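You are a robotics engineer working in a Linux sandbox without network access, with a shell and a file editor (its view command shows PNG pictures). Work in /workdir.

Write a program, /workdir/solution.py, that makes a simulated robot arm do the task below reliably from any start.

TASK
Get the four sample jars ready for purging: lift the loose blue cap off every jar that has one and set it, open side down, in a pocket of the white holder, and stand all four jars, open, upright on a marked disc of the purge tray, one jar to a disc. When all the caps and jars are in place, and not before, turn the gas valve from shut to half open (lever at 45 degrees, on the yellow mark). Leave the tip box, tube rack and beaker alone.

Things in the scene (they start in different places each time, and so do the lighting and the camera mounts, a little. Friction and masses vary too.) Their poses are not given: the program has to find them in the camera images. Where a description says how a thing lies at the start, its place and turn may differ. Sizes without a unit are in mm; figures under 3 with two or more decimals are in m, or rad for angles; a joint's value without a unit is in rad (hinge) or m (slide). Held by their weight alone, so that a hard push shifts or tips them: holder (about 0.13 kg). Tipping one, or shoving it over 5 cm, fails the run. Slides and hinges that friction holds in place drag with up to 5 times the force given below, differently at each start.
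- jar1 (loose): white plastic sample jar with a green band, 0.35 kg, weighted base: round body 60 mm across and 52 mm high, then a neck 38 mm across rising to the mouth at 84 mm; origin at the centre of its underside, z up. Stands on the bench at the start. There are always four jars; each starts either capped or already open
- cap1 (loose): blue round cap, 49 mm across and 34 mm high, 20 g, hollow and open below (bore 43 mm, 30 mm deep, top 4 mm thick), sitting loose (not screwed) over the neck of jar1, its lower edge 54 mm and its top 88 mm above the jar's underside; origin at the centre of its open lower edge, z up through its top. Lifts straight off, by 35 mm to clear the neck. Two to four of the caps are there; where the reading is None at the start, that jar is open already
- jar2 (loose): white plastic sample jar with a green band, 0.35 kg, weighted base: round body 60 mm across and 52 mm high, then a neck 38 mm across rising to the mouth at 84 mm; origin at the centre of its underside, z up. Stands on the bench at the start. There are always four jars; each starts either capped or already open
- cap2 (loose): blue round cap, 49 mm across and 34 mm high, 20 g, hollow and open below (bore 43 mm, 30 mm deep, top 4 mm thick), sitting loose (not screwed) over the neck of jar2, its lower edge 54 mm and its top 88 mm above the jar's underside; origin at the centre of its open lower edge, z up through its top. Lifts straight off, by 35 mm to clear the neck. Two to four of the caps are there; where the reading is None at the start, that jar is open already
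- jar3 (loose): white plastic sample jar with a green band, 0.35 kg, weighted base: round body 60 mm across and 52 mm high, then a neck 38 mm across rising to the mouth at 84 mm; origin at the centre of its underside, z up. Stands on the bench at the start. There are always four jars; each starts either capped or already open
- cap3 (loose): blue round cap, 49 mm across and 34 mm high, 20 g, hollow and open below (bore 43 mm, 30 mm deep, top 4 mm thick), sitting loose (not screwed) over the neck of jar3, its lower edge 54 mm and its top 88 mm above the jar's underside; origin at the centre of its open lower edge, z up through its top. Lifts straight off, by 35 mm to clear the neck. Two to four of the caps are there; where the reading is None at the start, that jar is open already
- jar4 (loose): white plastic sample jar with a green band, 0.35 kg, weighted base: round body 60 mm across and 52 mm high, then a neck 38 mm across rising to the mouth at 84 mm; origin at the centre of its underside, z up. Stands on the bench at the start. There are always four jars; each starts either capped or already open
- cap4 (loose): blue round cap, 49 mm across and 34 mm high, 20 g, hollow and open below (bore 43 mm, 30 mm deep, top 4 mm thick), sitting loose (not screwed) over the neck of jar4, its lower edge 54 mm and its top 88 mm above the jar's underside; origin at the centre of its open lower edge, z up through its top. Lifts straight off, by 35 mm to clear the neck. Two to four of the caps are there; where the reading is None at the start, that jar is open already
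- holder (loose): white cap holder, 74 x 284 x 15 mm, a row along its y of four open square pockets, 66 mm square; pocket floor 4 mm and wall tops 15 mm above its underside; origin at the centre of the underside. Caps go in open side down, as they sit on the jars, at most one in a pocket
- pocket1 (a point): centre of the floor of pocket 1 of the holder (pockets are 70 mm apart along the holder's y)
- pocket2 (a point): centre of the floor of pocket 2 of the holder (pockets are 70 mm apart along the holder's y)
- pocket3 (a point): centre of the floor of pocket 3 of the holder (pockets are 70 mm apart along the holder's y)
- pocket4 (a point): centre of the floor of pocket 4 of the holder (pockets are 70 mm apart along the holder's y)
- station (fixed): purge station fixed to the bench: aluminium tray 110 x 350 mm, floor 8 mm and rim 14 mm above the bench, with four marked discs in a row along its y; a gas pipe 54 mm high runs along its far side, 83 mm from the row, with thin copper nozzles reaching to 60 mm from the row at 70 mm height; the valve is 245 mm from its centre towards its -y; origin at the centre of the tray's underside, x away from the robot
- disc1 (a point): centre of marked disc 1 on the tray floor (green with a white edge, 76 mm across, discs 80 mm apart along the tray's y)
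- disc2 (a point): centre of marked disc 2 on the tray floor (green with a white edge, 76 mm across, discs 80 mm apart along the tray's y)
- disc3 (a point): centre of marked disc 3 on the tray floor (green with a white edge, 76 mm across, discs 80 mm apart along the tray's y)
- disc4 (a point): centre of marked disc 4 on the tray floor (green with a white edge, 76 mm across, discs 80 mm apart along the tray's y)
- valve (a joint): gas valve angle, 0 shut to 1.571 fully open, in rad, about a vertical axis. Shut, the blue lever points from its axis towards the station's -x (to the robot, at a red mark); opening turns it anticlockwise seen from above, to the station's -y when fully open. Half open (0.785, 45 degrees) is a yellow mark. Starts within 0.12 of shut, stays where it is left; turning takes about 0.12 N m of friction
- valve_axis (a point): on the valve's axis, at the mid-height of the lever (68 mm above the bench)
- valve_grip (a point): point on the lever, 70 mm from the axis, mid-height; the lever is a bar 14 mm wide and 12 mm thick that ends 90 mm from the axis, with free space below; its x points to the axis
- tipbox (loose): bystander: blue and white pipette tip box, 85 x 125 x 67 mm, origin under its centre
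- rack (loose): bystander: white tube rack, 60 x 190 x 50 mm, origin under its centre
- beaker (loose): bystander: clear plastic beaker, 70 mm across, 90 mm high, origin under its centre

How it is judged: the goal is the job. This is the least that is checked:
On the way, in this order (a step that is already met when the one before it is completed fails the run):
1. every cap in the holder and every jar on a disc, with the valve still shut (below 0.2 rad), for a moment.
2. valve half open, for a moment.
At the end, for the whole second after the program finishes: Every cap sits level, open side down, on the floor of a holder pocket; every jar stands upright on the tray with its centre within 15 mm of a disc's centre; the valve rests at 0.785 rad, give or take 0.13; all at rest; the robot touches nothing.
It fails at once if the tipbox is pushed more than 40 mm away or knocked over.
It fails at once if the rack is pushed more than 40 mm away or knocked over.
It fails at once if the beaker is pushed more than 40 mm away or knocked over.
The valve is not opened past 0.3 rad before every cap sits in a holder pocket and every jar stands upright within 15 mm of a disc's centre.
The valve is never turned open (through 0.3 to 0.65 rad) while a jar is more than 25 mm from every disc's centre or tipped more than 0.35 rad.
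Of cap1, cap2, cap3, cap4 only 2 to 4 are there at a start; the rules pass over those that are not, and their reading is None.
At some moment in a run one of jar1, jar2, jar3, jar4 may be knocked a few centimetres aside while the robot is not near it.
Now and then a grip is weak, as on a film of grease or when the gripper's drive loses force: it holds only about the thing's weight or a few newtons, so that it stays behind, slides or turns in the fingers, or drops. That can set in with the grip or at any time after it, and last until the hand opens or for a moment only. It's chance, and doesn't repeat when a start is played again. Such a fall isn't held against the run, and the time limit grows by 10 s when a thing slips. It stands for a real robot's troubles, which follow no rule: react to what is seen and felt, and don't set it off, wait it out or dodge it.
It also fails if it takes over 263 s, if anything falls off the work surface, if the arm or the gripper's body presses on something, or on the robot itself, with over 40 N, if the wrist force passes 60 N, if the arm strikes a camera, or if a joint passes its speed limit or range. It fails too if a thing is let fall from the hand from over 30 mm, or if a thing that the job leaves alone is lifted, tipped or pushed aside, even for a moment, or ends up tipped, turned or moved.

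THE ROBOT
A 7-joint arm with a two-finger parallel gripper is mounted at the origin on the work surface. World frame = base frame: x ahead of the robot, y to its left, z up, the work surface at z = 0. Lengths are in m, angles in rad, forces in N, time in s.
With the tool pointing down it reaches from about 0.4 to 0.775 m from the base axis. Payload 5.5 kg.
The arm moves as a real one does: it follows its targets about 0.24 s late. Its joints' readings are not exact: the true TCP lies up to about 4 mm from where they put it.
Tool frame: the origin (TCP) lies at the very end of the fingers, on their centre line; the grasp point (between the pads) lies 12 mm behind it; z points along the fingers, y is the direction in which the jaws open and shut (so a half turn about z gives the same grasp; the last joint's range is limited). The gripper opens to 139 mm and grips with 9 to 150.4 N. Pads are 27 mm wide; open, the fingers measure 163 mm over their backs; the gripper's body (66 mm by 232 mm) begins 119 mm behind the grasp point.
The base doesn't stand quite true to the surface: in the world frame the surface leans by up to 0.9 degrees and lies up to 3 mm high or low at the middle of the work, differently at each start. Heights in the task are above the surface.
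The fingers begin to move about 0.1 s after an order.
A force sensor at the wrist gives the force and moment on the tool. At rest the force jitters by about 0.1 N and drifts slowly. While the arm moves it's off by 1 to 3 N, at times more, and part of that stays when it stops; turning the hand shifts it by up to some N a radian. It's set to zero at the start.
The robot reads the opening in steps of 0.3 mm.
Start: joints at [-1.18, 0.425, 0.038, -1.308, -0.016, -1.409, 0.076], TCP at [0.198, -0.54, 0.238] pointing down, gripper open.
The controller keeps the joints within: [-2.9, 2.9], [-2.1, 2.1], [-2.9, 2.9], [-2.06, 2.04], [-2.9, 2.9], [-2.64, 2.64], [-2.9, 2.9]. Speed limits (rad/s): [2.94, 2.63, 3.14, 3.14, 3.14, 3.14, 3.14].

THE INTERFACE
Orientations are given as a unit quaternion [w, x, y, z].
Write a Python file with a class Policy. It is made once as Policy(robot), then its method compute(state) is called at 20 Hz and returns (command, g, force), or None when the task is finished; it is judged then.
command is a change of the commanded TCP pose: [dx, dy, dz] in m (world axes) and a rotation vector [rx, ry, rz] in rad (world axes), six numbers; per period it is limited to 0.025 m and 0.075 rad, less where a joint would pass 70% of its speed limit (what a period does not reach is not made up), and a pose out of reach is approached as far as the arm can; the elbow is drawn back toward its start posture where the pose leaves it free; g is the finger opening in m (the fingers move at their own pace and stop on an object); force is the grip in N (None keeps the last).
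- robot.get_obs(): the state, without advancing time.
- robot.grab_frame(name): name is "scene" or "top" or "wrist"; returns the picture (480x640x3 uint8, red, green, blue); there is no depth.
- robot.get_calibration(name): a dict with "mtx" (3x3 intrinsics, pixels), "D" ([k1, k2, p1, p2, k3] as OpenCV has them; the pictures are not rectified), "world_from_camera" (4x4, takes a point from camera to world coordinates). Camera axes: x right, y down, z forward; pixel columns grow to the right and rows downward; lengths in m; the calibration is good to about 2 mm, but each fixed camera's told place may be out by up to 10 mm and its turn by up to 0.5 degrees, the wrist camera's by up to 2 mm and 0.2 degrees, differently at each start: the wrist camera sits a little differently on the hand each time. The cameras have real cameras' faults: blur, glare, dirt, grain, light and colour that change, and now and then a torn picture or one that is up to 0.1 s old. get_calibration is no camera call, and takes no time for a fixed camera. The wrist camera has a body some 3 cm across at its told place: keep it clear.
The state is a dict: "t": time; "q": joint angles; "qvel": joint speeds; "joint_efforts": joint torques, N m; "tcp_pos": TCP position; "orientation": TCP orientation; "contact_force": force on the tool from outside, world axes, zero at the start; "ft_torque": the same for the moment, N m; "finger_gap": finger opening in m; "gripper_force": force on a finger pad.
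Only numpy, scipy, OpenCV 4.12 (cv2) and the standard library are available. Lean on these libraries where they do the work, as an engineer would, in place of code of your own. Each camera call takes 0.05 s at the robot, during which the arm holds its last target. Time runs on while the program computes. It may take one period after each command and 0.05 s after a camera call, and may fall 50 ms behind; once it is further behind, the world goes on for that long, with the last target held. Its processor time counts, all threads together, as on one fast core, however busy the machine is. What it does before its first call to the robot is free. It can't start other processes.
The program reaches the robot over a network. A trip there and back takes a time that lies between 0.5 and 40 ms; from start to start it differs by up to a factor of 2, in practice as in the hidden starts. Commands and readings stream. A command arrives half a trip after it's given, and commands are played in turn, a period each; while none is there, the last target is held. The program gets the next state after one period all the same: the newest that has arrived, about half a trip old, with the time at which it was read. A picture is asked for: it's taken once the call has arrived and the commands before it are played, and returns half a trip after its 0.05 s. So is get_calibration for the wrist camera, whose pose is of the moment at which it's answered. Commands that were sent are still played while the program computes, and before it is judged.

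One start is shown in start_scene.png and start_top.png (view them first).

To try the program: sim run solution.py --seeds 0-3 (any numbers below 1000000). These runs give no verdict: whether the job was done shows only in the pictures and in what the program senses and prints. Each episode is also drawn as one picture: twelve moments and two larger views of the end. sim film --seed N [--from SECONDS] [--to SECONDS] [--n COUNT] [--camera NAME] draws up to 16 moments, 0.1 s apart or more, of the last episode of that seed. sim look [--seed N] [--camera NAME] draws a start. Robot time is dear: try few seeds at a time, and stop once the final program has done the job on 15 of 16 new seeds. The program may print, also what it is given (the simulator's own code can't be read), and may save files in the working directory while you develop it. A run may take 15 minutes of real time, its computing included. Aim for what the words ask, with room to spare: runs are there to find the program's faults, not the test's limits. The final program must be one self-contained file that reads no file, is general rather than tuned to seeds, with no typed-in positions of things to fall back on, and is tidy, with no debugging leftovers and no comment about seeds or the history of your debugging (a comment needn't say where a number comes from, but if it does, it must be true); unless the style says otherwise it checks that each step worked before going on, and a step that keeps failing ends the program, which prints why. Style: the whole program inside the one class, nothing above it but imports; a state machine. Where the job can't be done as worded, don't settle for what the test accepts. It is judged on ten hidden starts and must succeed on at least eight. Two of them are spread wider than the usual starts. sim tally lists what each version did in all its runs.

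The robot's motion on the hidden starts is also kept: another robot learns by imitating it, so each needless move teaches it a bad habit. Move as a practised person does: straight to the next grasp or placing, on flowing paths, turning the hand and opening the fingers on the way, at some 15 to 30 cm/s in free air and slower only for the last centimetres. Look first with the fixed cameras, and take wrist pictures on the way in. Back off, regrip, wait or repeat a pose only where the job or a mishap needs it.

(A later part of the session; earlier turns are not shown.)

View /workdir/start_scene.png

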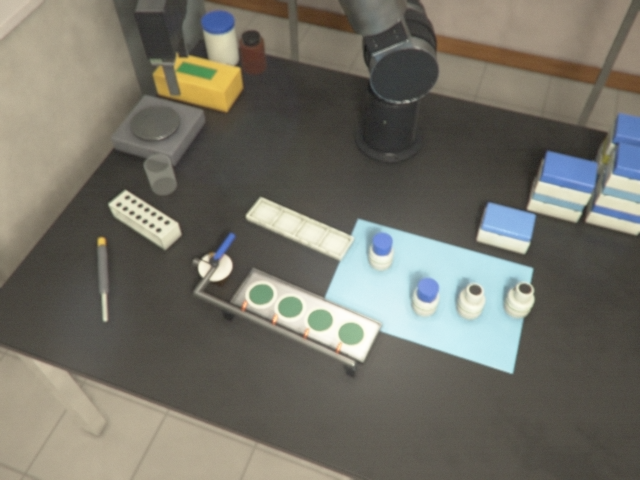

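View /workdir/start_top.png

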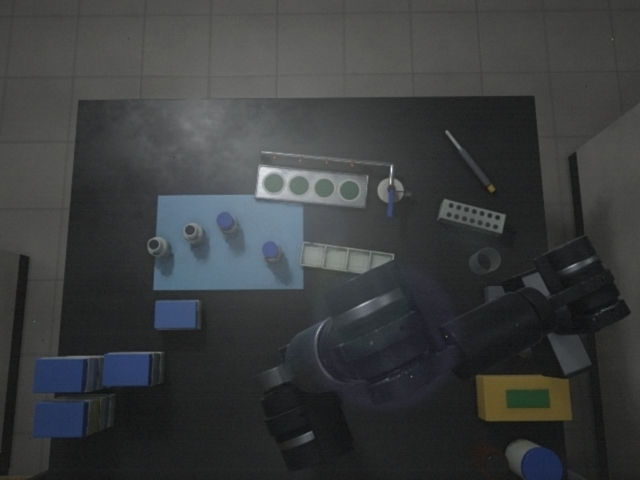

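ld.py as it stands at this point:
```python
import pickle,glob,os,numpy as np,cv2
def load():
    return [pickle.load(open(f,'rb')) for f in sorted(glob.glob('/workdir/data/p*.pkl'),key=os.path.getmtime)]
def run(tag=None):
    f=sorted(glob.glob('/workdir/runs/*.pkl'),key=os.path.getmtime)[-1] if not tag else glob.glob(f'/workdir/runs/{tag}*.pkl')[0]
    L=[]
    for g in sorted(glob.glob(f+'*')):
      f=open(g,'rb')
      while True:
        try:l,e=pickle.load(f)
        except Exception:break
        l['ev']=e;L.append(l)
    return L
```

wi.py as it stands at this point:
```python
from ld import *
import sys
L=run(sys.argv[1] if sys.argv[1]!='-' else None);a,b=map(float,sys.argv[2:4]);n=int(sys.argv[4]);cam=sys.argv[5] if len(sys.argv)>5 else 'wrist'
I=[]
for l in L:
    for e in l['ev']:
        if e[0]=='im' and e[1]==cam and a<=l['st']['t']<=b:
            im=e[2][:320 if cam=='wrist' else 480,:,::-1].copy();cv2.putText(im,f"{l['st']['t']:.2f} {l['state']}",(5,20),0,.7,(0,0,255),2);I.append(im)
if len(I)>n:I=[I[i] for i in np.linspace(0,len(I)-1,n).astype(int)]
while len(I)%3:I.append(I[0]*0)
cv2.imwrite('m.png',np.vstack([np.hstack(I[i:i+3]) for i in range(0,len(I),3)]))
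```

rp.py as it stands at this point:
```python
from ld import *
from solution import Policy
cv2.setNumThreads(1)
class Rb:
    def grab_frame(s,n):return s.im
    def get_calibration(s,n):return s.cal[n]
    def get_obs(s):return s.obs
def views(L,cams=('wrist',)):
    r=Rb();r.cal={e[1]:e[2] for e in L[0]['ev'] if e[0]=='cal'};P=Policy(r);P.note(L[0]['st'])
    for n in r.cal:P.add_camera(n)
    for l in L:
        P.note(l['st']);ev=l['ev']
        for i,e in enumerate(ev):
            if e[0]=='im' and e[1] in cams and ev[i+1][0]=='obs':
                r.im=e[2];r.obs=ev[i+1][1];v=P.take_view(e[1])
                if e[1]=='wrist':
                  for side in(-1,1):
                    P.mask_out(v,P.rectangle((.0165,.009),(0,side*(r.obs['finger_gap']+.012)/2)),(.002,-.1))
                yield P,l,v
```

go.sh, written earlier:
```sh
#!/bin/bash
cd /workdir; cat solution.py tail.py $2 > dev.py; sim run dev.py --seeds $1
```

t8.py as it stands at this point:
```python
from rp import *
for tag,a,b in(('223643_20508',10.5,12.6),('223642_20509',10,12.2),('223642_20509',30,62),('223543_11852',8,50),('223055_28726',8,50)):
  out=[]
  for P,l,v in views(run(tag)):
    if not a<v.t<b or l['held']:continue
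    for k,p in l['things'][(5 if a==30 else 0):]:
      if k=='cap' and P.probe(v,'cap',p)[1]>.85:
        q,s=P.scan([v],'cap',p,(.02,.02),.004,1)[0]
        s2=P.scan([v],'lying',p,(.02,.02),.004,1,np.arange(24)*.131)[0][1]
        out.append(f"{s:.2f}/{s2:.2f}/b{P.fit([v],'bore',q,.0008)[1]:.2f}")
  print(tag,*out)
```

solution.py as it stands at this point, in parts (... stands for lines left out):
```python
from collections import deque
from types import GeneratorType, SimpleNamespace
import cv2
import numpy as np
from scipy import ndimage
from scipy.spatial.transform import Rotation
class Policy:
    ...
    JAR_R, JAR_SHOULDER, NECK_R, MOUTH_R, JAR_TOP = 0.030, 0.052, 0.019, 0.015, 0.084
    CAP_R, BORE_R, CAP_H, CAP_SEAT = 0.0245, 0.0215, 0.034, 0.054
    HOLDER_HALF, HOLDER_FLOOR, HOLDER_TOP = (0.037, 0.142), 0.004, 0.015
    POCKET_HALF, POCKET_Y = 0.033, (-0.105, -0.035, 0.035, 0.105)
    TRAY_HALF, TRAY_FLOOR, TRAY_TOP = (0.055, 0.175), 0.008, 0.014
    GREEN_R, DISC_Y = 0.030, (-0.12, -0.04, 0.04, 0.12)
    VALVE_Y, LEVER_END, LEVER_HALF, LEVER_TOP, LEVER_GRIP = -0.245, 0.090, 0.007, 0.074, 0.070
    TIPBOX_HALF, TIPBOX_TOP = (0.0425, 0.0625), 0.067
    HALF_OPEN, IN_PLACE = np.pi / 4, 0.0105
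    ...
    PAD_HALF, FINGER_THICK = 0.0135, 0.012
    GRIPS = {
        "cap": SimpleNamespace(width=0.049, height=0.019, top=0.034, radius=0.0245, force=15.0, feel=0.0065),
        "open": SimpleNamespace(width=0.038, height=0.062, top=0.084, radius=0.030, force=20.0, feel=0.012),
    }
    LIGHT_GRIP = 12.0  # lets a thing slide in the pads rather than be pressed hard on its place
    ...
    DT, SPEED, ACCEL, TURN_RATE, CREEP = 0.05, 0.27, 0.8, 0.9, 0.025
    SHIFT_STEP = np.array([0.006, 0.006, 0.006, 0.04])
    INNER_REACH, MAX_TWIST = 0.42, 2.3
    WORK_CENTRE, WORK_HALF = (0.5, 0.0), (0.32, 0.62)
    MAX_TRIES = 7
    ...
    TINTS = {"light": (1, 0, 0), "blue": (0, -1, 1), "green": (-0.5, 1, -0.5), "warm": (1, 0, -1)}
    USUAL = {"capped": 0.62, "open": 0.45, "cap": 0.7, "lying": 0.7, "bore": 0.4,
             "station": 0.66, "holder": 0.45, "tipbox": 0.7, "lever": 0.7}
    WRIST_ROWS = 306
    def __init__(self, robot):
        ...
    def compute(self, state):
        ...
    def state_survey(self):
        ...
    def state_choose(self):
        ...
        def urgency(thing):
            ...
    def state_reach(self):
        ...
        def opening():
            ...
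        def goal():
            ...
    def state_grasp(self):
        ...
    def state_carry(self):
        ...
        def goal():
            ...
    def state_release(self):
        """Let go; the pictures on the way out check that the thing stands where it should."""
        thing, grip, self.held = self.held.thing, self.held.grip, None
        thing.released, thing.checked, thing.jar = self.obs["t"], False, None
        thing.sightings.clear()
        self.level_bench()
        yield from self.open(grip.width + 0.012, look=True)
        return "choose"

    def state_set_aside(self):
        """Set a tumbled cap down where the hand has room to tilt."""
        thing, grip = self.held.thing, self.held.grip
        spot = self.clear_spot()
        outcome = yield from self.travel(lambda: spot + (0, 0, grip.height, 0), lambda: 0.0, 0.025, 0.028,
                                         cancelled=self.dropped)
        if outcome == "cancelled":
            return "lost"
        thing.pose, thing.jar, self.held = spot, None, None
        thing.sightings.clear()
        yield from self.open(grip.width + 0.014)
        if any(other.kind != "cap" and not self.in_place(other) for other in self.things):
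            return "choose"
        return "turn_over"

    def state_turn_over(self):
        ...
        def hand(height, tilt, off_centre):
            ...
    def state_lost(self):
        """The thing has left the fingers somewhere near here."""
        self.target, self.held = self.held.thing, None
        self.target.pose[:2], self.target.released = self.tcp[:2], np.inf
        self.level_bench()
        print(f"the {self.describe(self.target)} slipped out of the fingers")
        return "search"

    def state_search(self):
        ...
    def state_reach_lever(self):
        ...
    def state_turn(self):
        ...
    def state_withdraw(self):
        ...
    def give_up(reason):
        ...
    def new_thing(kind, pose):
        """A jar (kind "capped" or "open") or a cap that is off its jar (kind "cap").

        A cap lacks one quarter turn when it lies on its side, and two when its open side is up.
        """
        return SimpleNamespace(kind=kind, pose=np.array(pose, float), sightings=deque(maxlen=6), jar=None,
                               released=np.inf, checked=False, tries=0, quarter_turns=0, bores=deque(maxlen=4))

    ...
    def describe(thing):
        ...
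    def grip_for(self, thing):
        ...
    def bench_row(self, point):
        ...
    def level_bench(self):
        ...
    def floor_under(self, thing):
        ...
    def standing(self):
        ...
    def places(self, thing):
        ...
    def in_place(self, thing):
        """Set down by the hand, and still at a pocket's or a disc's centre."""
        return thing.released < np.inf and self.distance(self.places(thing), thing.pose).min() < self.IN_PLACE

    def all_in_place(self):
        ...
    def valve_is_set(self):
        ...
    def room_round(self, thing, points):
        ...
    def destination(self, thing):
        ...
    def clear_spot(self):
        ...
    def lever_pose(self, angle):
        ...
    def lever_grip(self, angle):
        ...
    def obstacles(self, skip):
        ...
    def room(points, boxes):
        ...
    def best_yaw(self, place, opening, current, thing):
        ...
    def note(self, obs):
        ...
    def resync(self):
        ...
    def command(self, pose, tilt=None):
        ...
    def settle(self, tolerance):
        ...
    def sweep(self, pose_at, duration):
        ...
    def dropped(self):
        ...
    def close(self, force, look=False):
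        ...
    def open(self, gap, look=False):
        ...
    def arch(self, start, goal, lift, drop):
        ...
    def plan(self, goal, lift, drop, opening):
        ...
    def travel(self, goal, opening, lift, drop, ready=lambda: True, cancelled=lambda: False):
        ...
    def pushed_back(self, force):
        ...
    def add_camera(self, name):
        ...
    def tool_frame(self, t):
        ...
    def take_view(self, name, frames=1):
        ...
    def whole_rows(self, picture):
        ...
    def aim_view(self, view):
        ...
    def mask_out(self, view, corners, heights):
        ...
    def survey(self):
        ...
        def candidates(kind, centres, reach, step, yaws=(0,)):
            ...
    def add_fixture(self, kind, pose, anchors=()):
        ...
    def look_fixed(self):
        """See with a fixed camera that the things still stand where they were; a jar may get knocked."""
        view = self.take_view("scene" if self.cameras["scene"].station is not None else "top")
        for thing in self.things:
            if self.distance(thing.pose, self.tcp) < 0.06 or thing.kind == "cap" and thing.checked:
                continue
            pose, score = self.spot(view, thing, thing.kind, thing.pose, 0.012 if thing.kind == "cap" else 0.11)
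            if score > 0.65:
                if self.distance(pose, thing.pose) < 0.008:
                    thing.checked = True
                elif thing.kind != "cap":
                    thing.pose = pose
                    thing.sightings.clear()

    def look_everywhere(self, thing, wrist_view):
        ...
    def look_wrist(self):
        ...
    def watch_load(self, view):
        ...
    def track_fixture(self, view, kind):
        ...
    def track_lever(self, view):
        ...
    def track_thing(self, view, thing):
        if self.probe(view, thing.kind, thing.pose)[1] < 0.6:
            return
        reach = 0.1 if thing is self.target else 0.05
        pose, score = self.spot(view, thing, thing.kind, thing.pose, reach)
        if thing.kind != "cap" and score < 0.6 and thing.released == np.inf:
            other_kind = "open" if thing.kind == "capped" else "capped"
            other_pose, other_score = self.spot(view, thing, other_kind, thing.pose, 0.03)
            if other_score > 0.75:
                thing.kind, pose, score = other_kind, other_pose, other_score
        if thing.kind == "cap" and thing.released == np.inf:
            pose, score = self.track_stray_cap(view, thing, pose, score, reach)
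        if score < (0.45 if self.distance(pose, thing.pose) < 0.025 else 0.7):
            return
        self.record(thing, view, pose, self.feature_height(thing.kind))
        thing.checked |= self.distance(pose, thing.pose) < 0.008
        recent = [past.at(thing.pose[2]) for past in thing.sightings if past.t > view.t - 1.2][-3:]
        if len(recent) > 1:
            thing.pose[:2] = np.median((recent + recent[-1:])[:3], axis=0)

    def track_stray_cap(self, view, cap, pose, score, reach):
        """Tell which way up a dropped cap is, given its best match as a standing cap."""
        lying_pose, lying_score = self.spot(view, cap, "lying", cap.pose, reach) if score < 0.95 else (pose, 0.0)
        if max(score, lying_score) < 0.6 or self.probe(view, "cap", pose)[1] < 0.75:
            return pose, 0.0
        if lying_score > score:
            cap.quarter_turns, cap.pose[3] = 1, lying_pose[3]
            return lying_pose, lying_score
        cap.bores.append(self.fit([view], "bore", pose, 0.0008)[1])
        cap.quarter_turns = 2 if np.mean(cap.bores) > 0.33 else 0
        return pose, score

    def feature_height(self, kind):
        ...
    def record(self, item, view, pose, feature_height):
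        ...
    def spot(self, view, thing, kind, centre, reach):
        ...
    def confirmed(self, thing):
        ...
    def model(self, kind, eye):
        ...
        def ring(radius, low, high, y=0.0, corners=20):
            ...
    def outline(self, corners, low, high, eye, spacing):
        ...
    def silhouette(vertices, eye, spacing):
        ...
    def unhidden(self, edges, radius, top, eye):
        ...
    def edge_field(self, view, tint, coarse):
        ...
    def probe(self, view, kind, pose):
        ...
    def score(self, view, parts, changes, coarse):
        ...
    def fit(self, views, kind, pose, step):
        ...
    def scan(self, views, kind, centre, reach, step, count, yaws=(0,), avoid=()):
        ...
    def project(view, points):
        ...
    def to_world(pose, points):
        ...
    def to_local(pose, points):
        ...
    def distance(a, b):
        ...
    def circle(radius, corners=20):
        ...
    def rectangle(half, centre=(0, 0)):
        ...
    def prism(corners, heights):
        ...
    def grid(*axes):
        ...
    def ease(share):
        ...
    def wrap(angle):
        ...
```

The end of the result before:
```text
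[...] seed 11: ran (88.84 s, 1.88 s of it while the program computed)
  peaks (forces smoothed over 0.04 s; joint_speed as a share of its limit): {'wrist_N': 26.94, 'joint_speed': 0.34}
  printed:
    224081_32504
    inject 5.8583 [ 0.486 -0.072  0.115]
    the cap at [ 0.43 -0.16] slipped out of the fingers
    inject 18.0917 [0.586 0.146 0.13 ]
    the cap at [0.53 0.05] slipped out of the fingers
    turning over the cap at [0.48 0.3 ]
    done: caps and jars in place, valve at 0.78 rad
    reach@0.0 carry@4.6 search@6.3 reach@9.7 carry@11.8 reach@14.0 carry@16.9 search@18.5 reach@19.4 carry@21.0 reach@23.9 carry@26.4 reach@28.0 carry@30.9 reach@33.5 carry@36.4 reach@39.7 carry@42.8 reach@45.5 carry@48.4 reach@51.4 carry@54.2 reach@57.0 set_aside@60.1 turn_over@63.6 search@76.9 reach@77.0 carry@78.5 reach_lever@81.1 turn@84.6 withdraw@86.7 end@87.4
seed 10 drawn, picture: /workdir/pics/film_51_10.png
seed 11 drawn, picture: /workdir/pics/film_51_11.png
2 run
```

```bash
cd /workdir; python3 -c "
import cv2,numpy as np
cv2.imwrite('m.png',np.vstack([cv2.imread(f'pics/film_51_{s}.png')[675:] for s in (10,11)]))
from ld import *
for t in('224081_32503','224081_32504'):
  p=None
  for l in run(t):
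    if l['qt']!=p:p=l['qt'];print(l['st']['t'],p,end=' ')
  print()"; python3 wi.py 224081_32503 6.7 10.5 3; cp m.png m2.png;  python3 wi.py 224081_32503 29.4 32.6 3; python3 -c "
import cv2,numpy as np;cv2.imwrite('m2.png',np.vstack([cv2.imread('m2.png'),cv2.imread('m.png')]))
cv2.imwrite('m.png',np.vstack([cv2.imread(f'pics/film_51_{s}.png')[675:] for s in (10,11)]))"
```

View /workdir/m.png

View /workdir/m2.png

```text
0.0 [0, 0, 0, 0] 4.9083 [0, 0, 0, 0, 0] 27.625 [0, 0, 0, 0, 0, 0] 31.3667 [0, 0, 0, 0, 0, 2] 61.8167 [0, 0, 0, 0, 0, 0] 
0.0 [0, 0, 0, 0] 4.6 [0, 0, 0, 0, 0] 6.7083 [0, 0, 0, 0, 1] 8.7083 [0, 0, 0, 0, 2] 16.8917 [0, 0, 0, 0, 2, 0] 36.3917 [0, 0, 0, 0, 2, 0, 0] 48.425 [0, 0, 0, 0, 2, 0, 0, 0] 76.9583 [0, 0, 0, 0, 0, 0, 0, 0]
```

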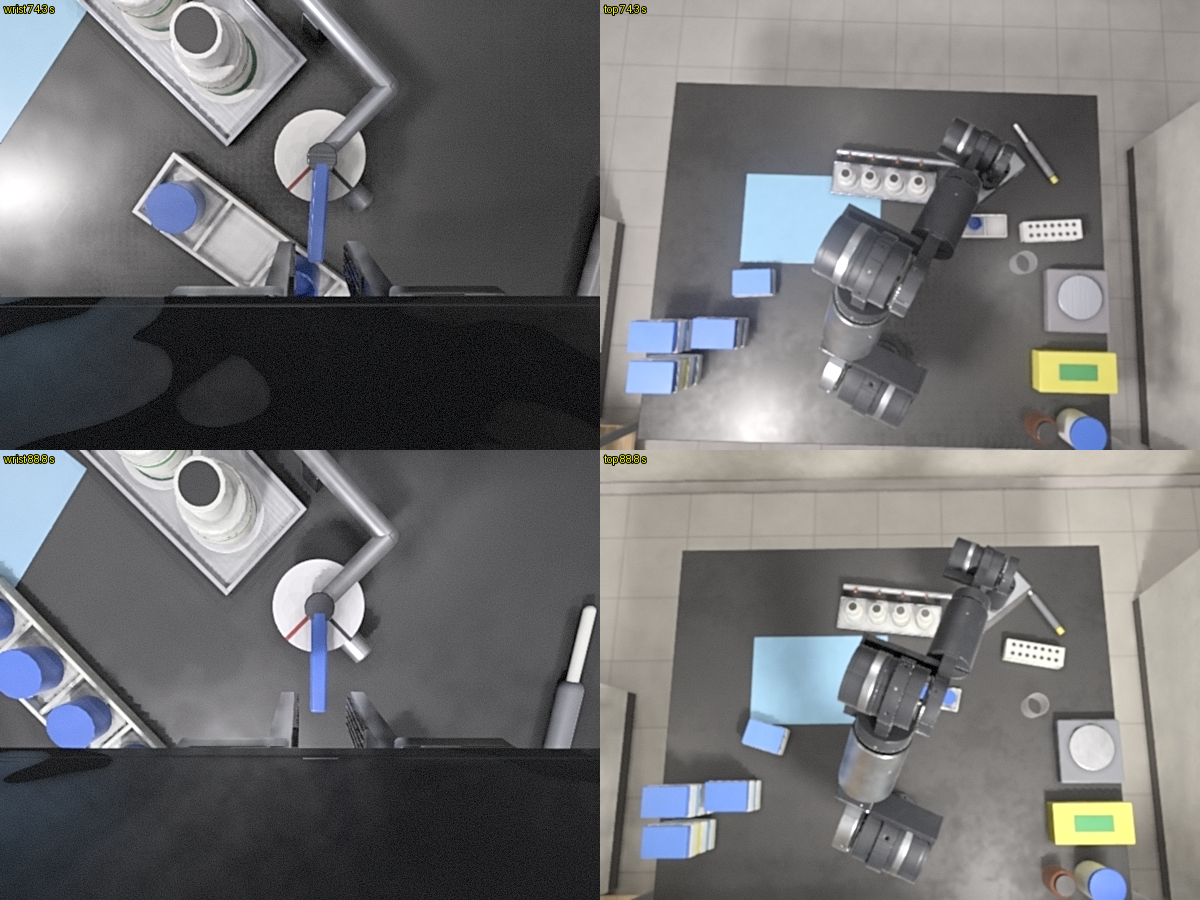

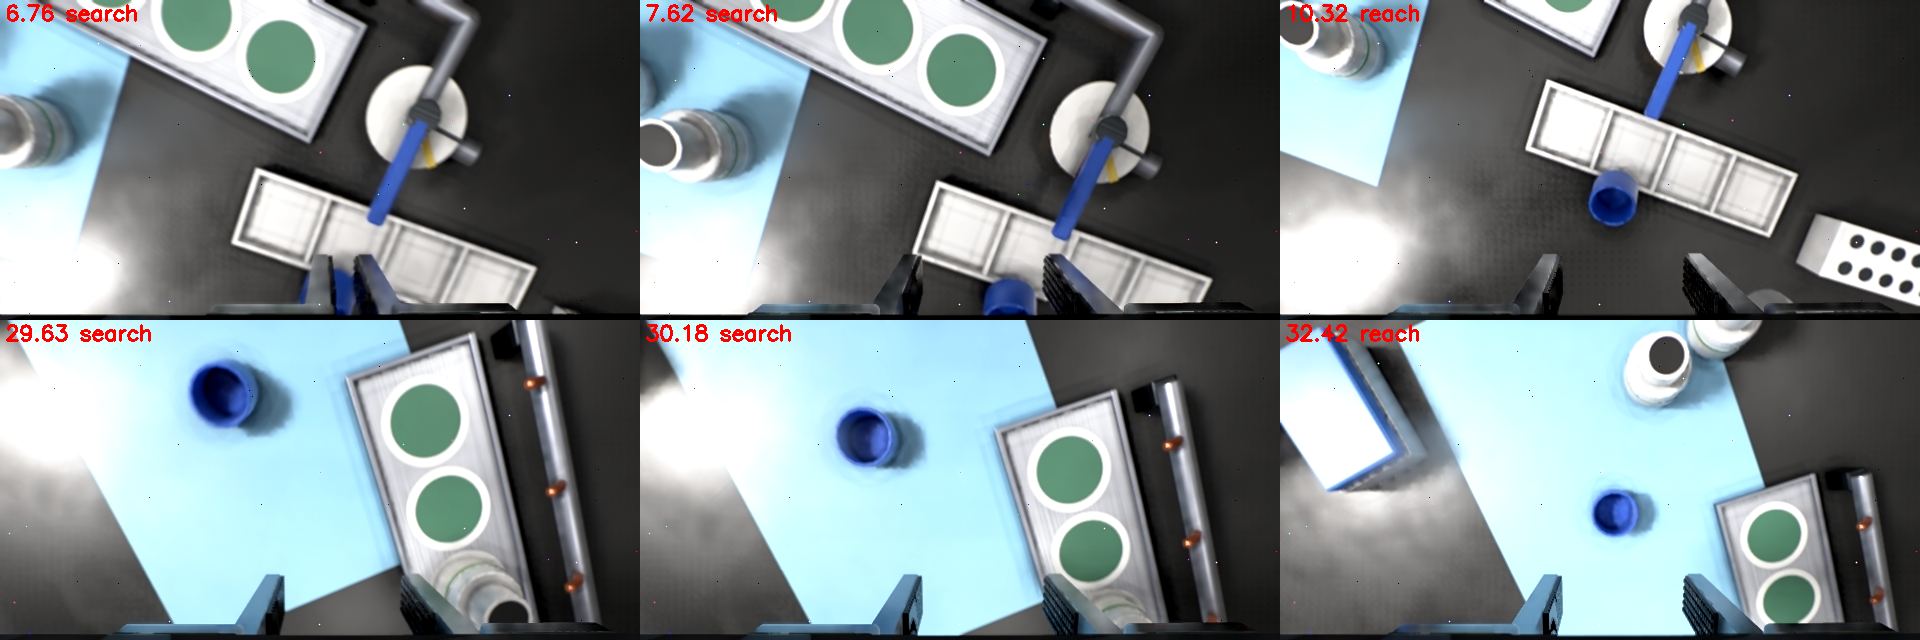

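```bash
cd /workdir; python3 - <<'E'
s=open('solution.py').read()
def rep(a,b):
    global s
    assert s.count(a)==1,a
    s=s.replace(a,b)
rep("""        thing.sightings.clear()
        self.level_bench()
        yield from self.open(grip.width + 0.012""","""        thing.sightings.clear()
        thing.bores.clear()
        self.level_bench()
        yield from self.open(grip.width + 0.012""")
rep("""        self.target.pose[:2], self.target.released = self.tcp[:2], np.inf
""","""        self.target.pose[:2], self.target.released, self.target.fell = self.tcp[:2], np.inf, True
""")
rep("tries=0, quarter_turns=0,","tries=0,\n                               fell=False, quarter_turns=0,")
rep("""        if thing.kind == "cap" and thing.released == np.inf:
""","""        if thing.kind == "cap" and thing.fell:
""")
rep("""thing.kind == "cap" and thing.checked:""","""thing.kind == "cap" and (thing.checked or thing.fell):""")
rep("""        return thing.released < np.inf and self.distance(self.places(thing), thing.pose).min() < self.IN_PLACE
""","""        return (thing.released < np.inf and thing.quarter_turns == 0
                and self.distance(self.places(thing), thing.pose).min() < self.IN_PLACE)
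""")
rep('"""Set down by the hand, and still at','"""Set down by the hand, the right way up, and still at')
rep("thing.pose, thing.jar, self.held = spot, None, None","thing.pose, thing.jar, thing.released, self.held = spot, None, np.inf, None")
rep("""        thing.checked |= self.distance(pose, thing.pose) < 0.008
""","""        thing.checked |= self.distance(pose, thing.pose) < 0.008 and len(thing.sightings) > thing.fell
""")
rep("cap.quarter_turns = 2 if np.mean(cap.bores) > 0.33 else 0","cap.quarter_turns = 2 if np.mean(cap.bores) > 0.33 else 0")
rep("""        cap.bores.append(""","""        cap.bores.append(""")
open('solution.py','w').write(s)
E
./go.sh 24-27 inj.py | grep -v drawn; cat > ends.py <<'E'
import cv2,numpy as np,glob,os,sys
I=[]
for s in sys.argv[1:]:
    f=max(glob.glob(f'pics/film_*_{s}.png'),key=os.path.getmtime);m=cv2.imread(f)
    a=np.hstack([m[675:975,:600],cv2.resize(m[675+90:675+290,600+130:600+500],None,fx=1.5,fy=1.5),cv2.resize(m[450+50:450+200,900+50:900+250],None,fx=2,fy=2)])
    cv2.putText(a,s,(5,50),0,1,(0,0,255),2);I.append(a)
cv2.imwrite('m.png',np.vstack(I))
E
python3 ends.py 24 25 26 27
```

View /workdir/m.png

```text
seed 24: ran (128.55 s, 2.82 s of it while the program computed)
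  peaks (forces smoothed over 0.04 s; joint_speed as a share of its limit): {'wrist_N': 23.67, 'joint_speed': 0.39}
  printed:
    224242_23173
    inject 6.375 [ 0.489 -0.082  0.128]
    the cap at [ 0.48 -0.19] slipped out of the fingers
    inject 28.0167 [ 0.518 -0.001  0.133]
    the cap at [ 0.5  -0.11] slipped out of the fingers
    turning over the cap at [0.45 0.43]
    turning over the cap at [0.5  0.26]
    stopped: the cap at [ 0.5  -0.26] could not be put in its place
    reach@0.0 carry@5.1 search@6.8 reach@7.8 set_aside@9.8 reach@13.8 carry@16.8 reach@19.4 set_aside@22.7 reach@24.1 carry@26.8 search@28.4 reach@29.4 carry@31.5 reach@34.1 set_aside@37.1 reach@39.4 carry@42.2 reach@46.8 carry@51.0 reach@54.5 carry@57.5 reach@61.9 set_aside@64.9 reach@67.4 carry@69.9 reach@72.8 set_aside@75.1 turn_over@78.6 search@91.8 reach@91.9 set_aside@94.3 turn_over@96.6 search@110.5 reach@110.6 carry@112.1 reach@115.5 carry@119.8 search@123.5 end@127.1
seed 25: ran (90.8 s, 1.66 s of it while the program computed)
  peaks (forces smoothed over 0.04 s; joint_speed as a share of its limit): {'wrist_N': 23.93, 'joint_speed': 0.31}
  printed:
    224242_23174
    inject 6.3417 [ 0.475 -0.078  0.116]
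    the cap at [ 0.43 -0.16] slipped out of the fingers
    the cap at [ 0.43 -0.18] slipped out of the fingers
    the cap at [0.39 0.32] slipped out of the fingers
    inject 28.075 [0.407 0.177 0.129]
    the cap at [0.42 0.07] slipped out of the fingers
    turning over the cap at [0.49 0.38]
    done: caps and jars in place, valve at 0.76 rad
    reach@0.0 carry@5.0 search@6.8 reach@7.7 set_aside@9.3 search@9.8 reach@10.5 set_aside@12.1 reach@16.4 carry@19.2 reach@21.6 carry@24.9 search@25.3 reach@25.7 carry@26.8 search@28.5 reach@29.4 carry@30.9 reach@33.6 carry@36.9 reach@40.3 carry@43.4 reach@46.4 carry@49.3 reach@52.9 carry@56.2 reach@59.2 set_aside@61.7 turn_over@63.9 search@77.2 reach@77.2 carry@78.8 search@81.9 reach_lever@83.3 turn@86.5 withdraw@88.7 end@89.4
seed 26: ran (119.97 s, 2.89 s of it while the program computed)
  peaks (forces smoothed over 0.04 s; joint_speed as a share of its limit): {'wrist_N': 22.0, 'joint_speed': 0.4}
  printed:
    224242_23178
    inject 6.3333 [ 0.49  -0.104  0.119]
    the cap at [ 0.47 -0.21] slipped out of the fingers
    inject 24.2333 [0.462 0.017 0.127]
    the cap at [ 0.46 -0.09] slipped out of the fingers
    turning over the cap at [0.39 0.34]
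    turning over the cap at [0.47 0.18]
    done: caps and jars in place, valve at 0.75 rad
    reach@0.0 carry@5.1 search@6.7 reach@10.3 set_aside@11.9 reach@15.8 carry@18.5 reach@20.9 carry@23.0 search@24.6 reach@25.6 set_aside@27.4 reach@29.4 carry@31.6 reach@34.4 carry@37.1 reach@40.9 carry@44.5 reach@47.7 carry@50.6 reach@54.2 carry@56.8 reach@58.9 carry@61.8 reach@65.1 set_aside@67.5 turn_over@70.4 search@83.7 reach@83.8 carry@85.3 reach@88.7 set_aside@91.5 turn_over@93.3 search@107.1 reach@107.1 carry@108.8 search@111.2 reach_lever@112.5 turn@115.6 withdraw@117.8 end@118.5
seed 27: ran (140.46 s, 3.17 s of it while the program computed)
  peaks (forces smoothed over 0.04 s; joint_speed as a share of its limit): {'wrist_N': 22.56, 'joint_speed': 0.4}
  printed:
    224242_23177
    inject 6.525 [0.455 0.005 0.122]
    the cap at [ 0.46 -0.1 ] slipped out of the fingers
    inject 24.8833 [0.582 0.224 0.136]
    the cap at [0.55 0.12] slipped out of the fingers
    turning over the cap at [0.47 0.16]
    turning over the cap at [0.47 0.16]
    turning over the cap at [0.47 0.16]
    turning over the cap at [0.47 0.16]
    done: caps and jars in place, valve at 0.76 rad
    reach@0.0 carry@5.2 search@7.0 reach@10.5 carry@13.2 reach@15.9 carry@18.5 reach@21.1 carry@23.7 search@25.3 reach@28.6 carry@31.5 reach@34.0 carry@37.0 reach@40.9 carry@44.4 reach@47.4 set_aside@49.8 turn_over@51.9 search@65.4 reach@65.4 carry@66.9 reach@69.2 set_aside@72.1 turn_over@75.5 search@89.1 reach@89.2 carry@90.7 reach_lever@92.8 reach@93.5 set_aside@95.3 turn_over@97.6 search@111.4 reach@111.4 set_aside@113.0 turn_over@114.5 search@128.2 reach@128.3 carry@129.9 reach_lever@132.1 reach@132.8 reach_lever@133.3 turn@136.2 withdraw@138.4 end@139.1
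4 run
```

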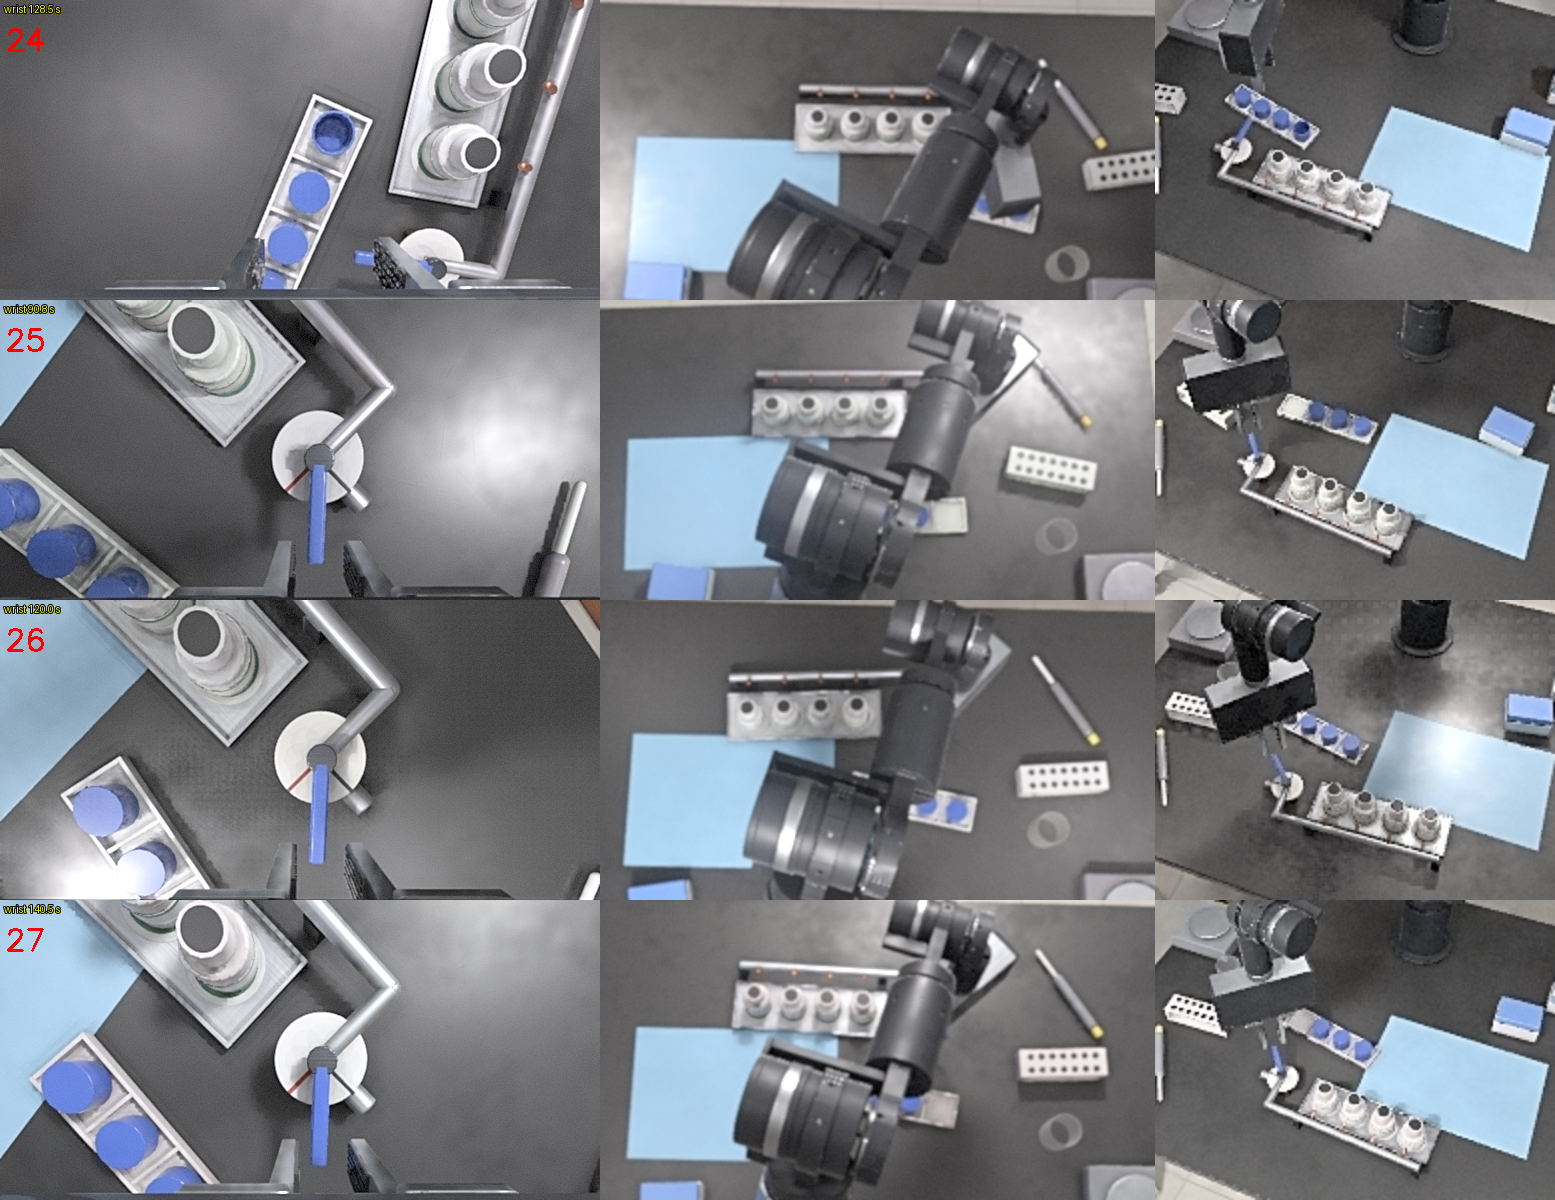

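```bash
cd /workdir; cat > t9.py <<'E'
from rp import *
C=[]
for tag in('224242_23173','224242_23177','224242_23174','224242_23178','224081_32504','223543_11852'):
  c=[]
  for P,l,v in views(run(tag)):
    if l['held']:continue
    for k,p in l['things']:
      if k=='cap' and P.probe(v,'cap',p)[1]>.75:
        q,s=P.scan([v],'cap',p,(.012,.012),.004,1)[0]
        if s<.6:continue
        b=P.fit([v],'bore',q,.0008)[1]
        g=P.grid(np.arange(-30,31)*.001,np.arange(-30,31)*.001,(.034,))
        uv=np.float32(P.project(v,g+q[:3])).reshape(61,61,2)
        c.append((cv2.remap(v.picture,uv,None,cv2.INTER_LINEAR),s,b,P.probe(v,'cap',q)[1]))
  C+=[c[i] for i in np.linspace(0,len(c)-1,min(len(c),40)).astype(int)]
pickle.dump(C,open('crops.pkl','wb'))
E
python3 t9.py; cat > t10.py <<'E'
from ld import *
C=pickle.load(open('crops.pkl','rb'));T=[]
for im,s,b,seen in C:
    pol=cv2.warpPolar(im.sum(2),(30,36),(30,30),30,cv2.INTER_LINEAR)
    rim=pol[:,21:25].max(1);inn=pol[:,14:21].min(1)
    m=np.median(rim/(inn+10))
    t=cv2.resize(im.astype('u1')[:,:,::-1],(92,92));t=np.pad(t,((0,16),(0,0),(0,0)))
    cv2.putText(t,f'{b:.2f} {m:.2f}',(2,104),0,.45,(255,255,255),1);T.append((b,t))
T=[t for _,t in sorted(T,key=lambda a:a[0])]
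while len(T)%20:T.append(T[0]*0)
cv2.imwrite('m.png',np.vstack([np.hstack(T[i:i+20]) for i in range(0,len(T),20)]))
E
python3 t10.py
```

View /workdir/m.png

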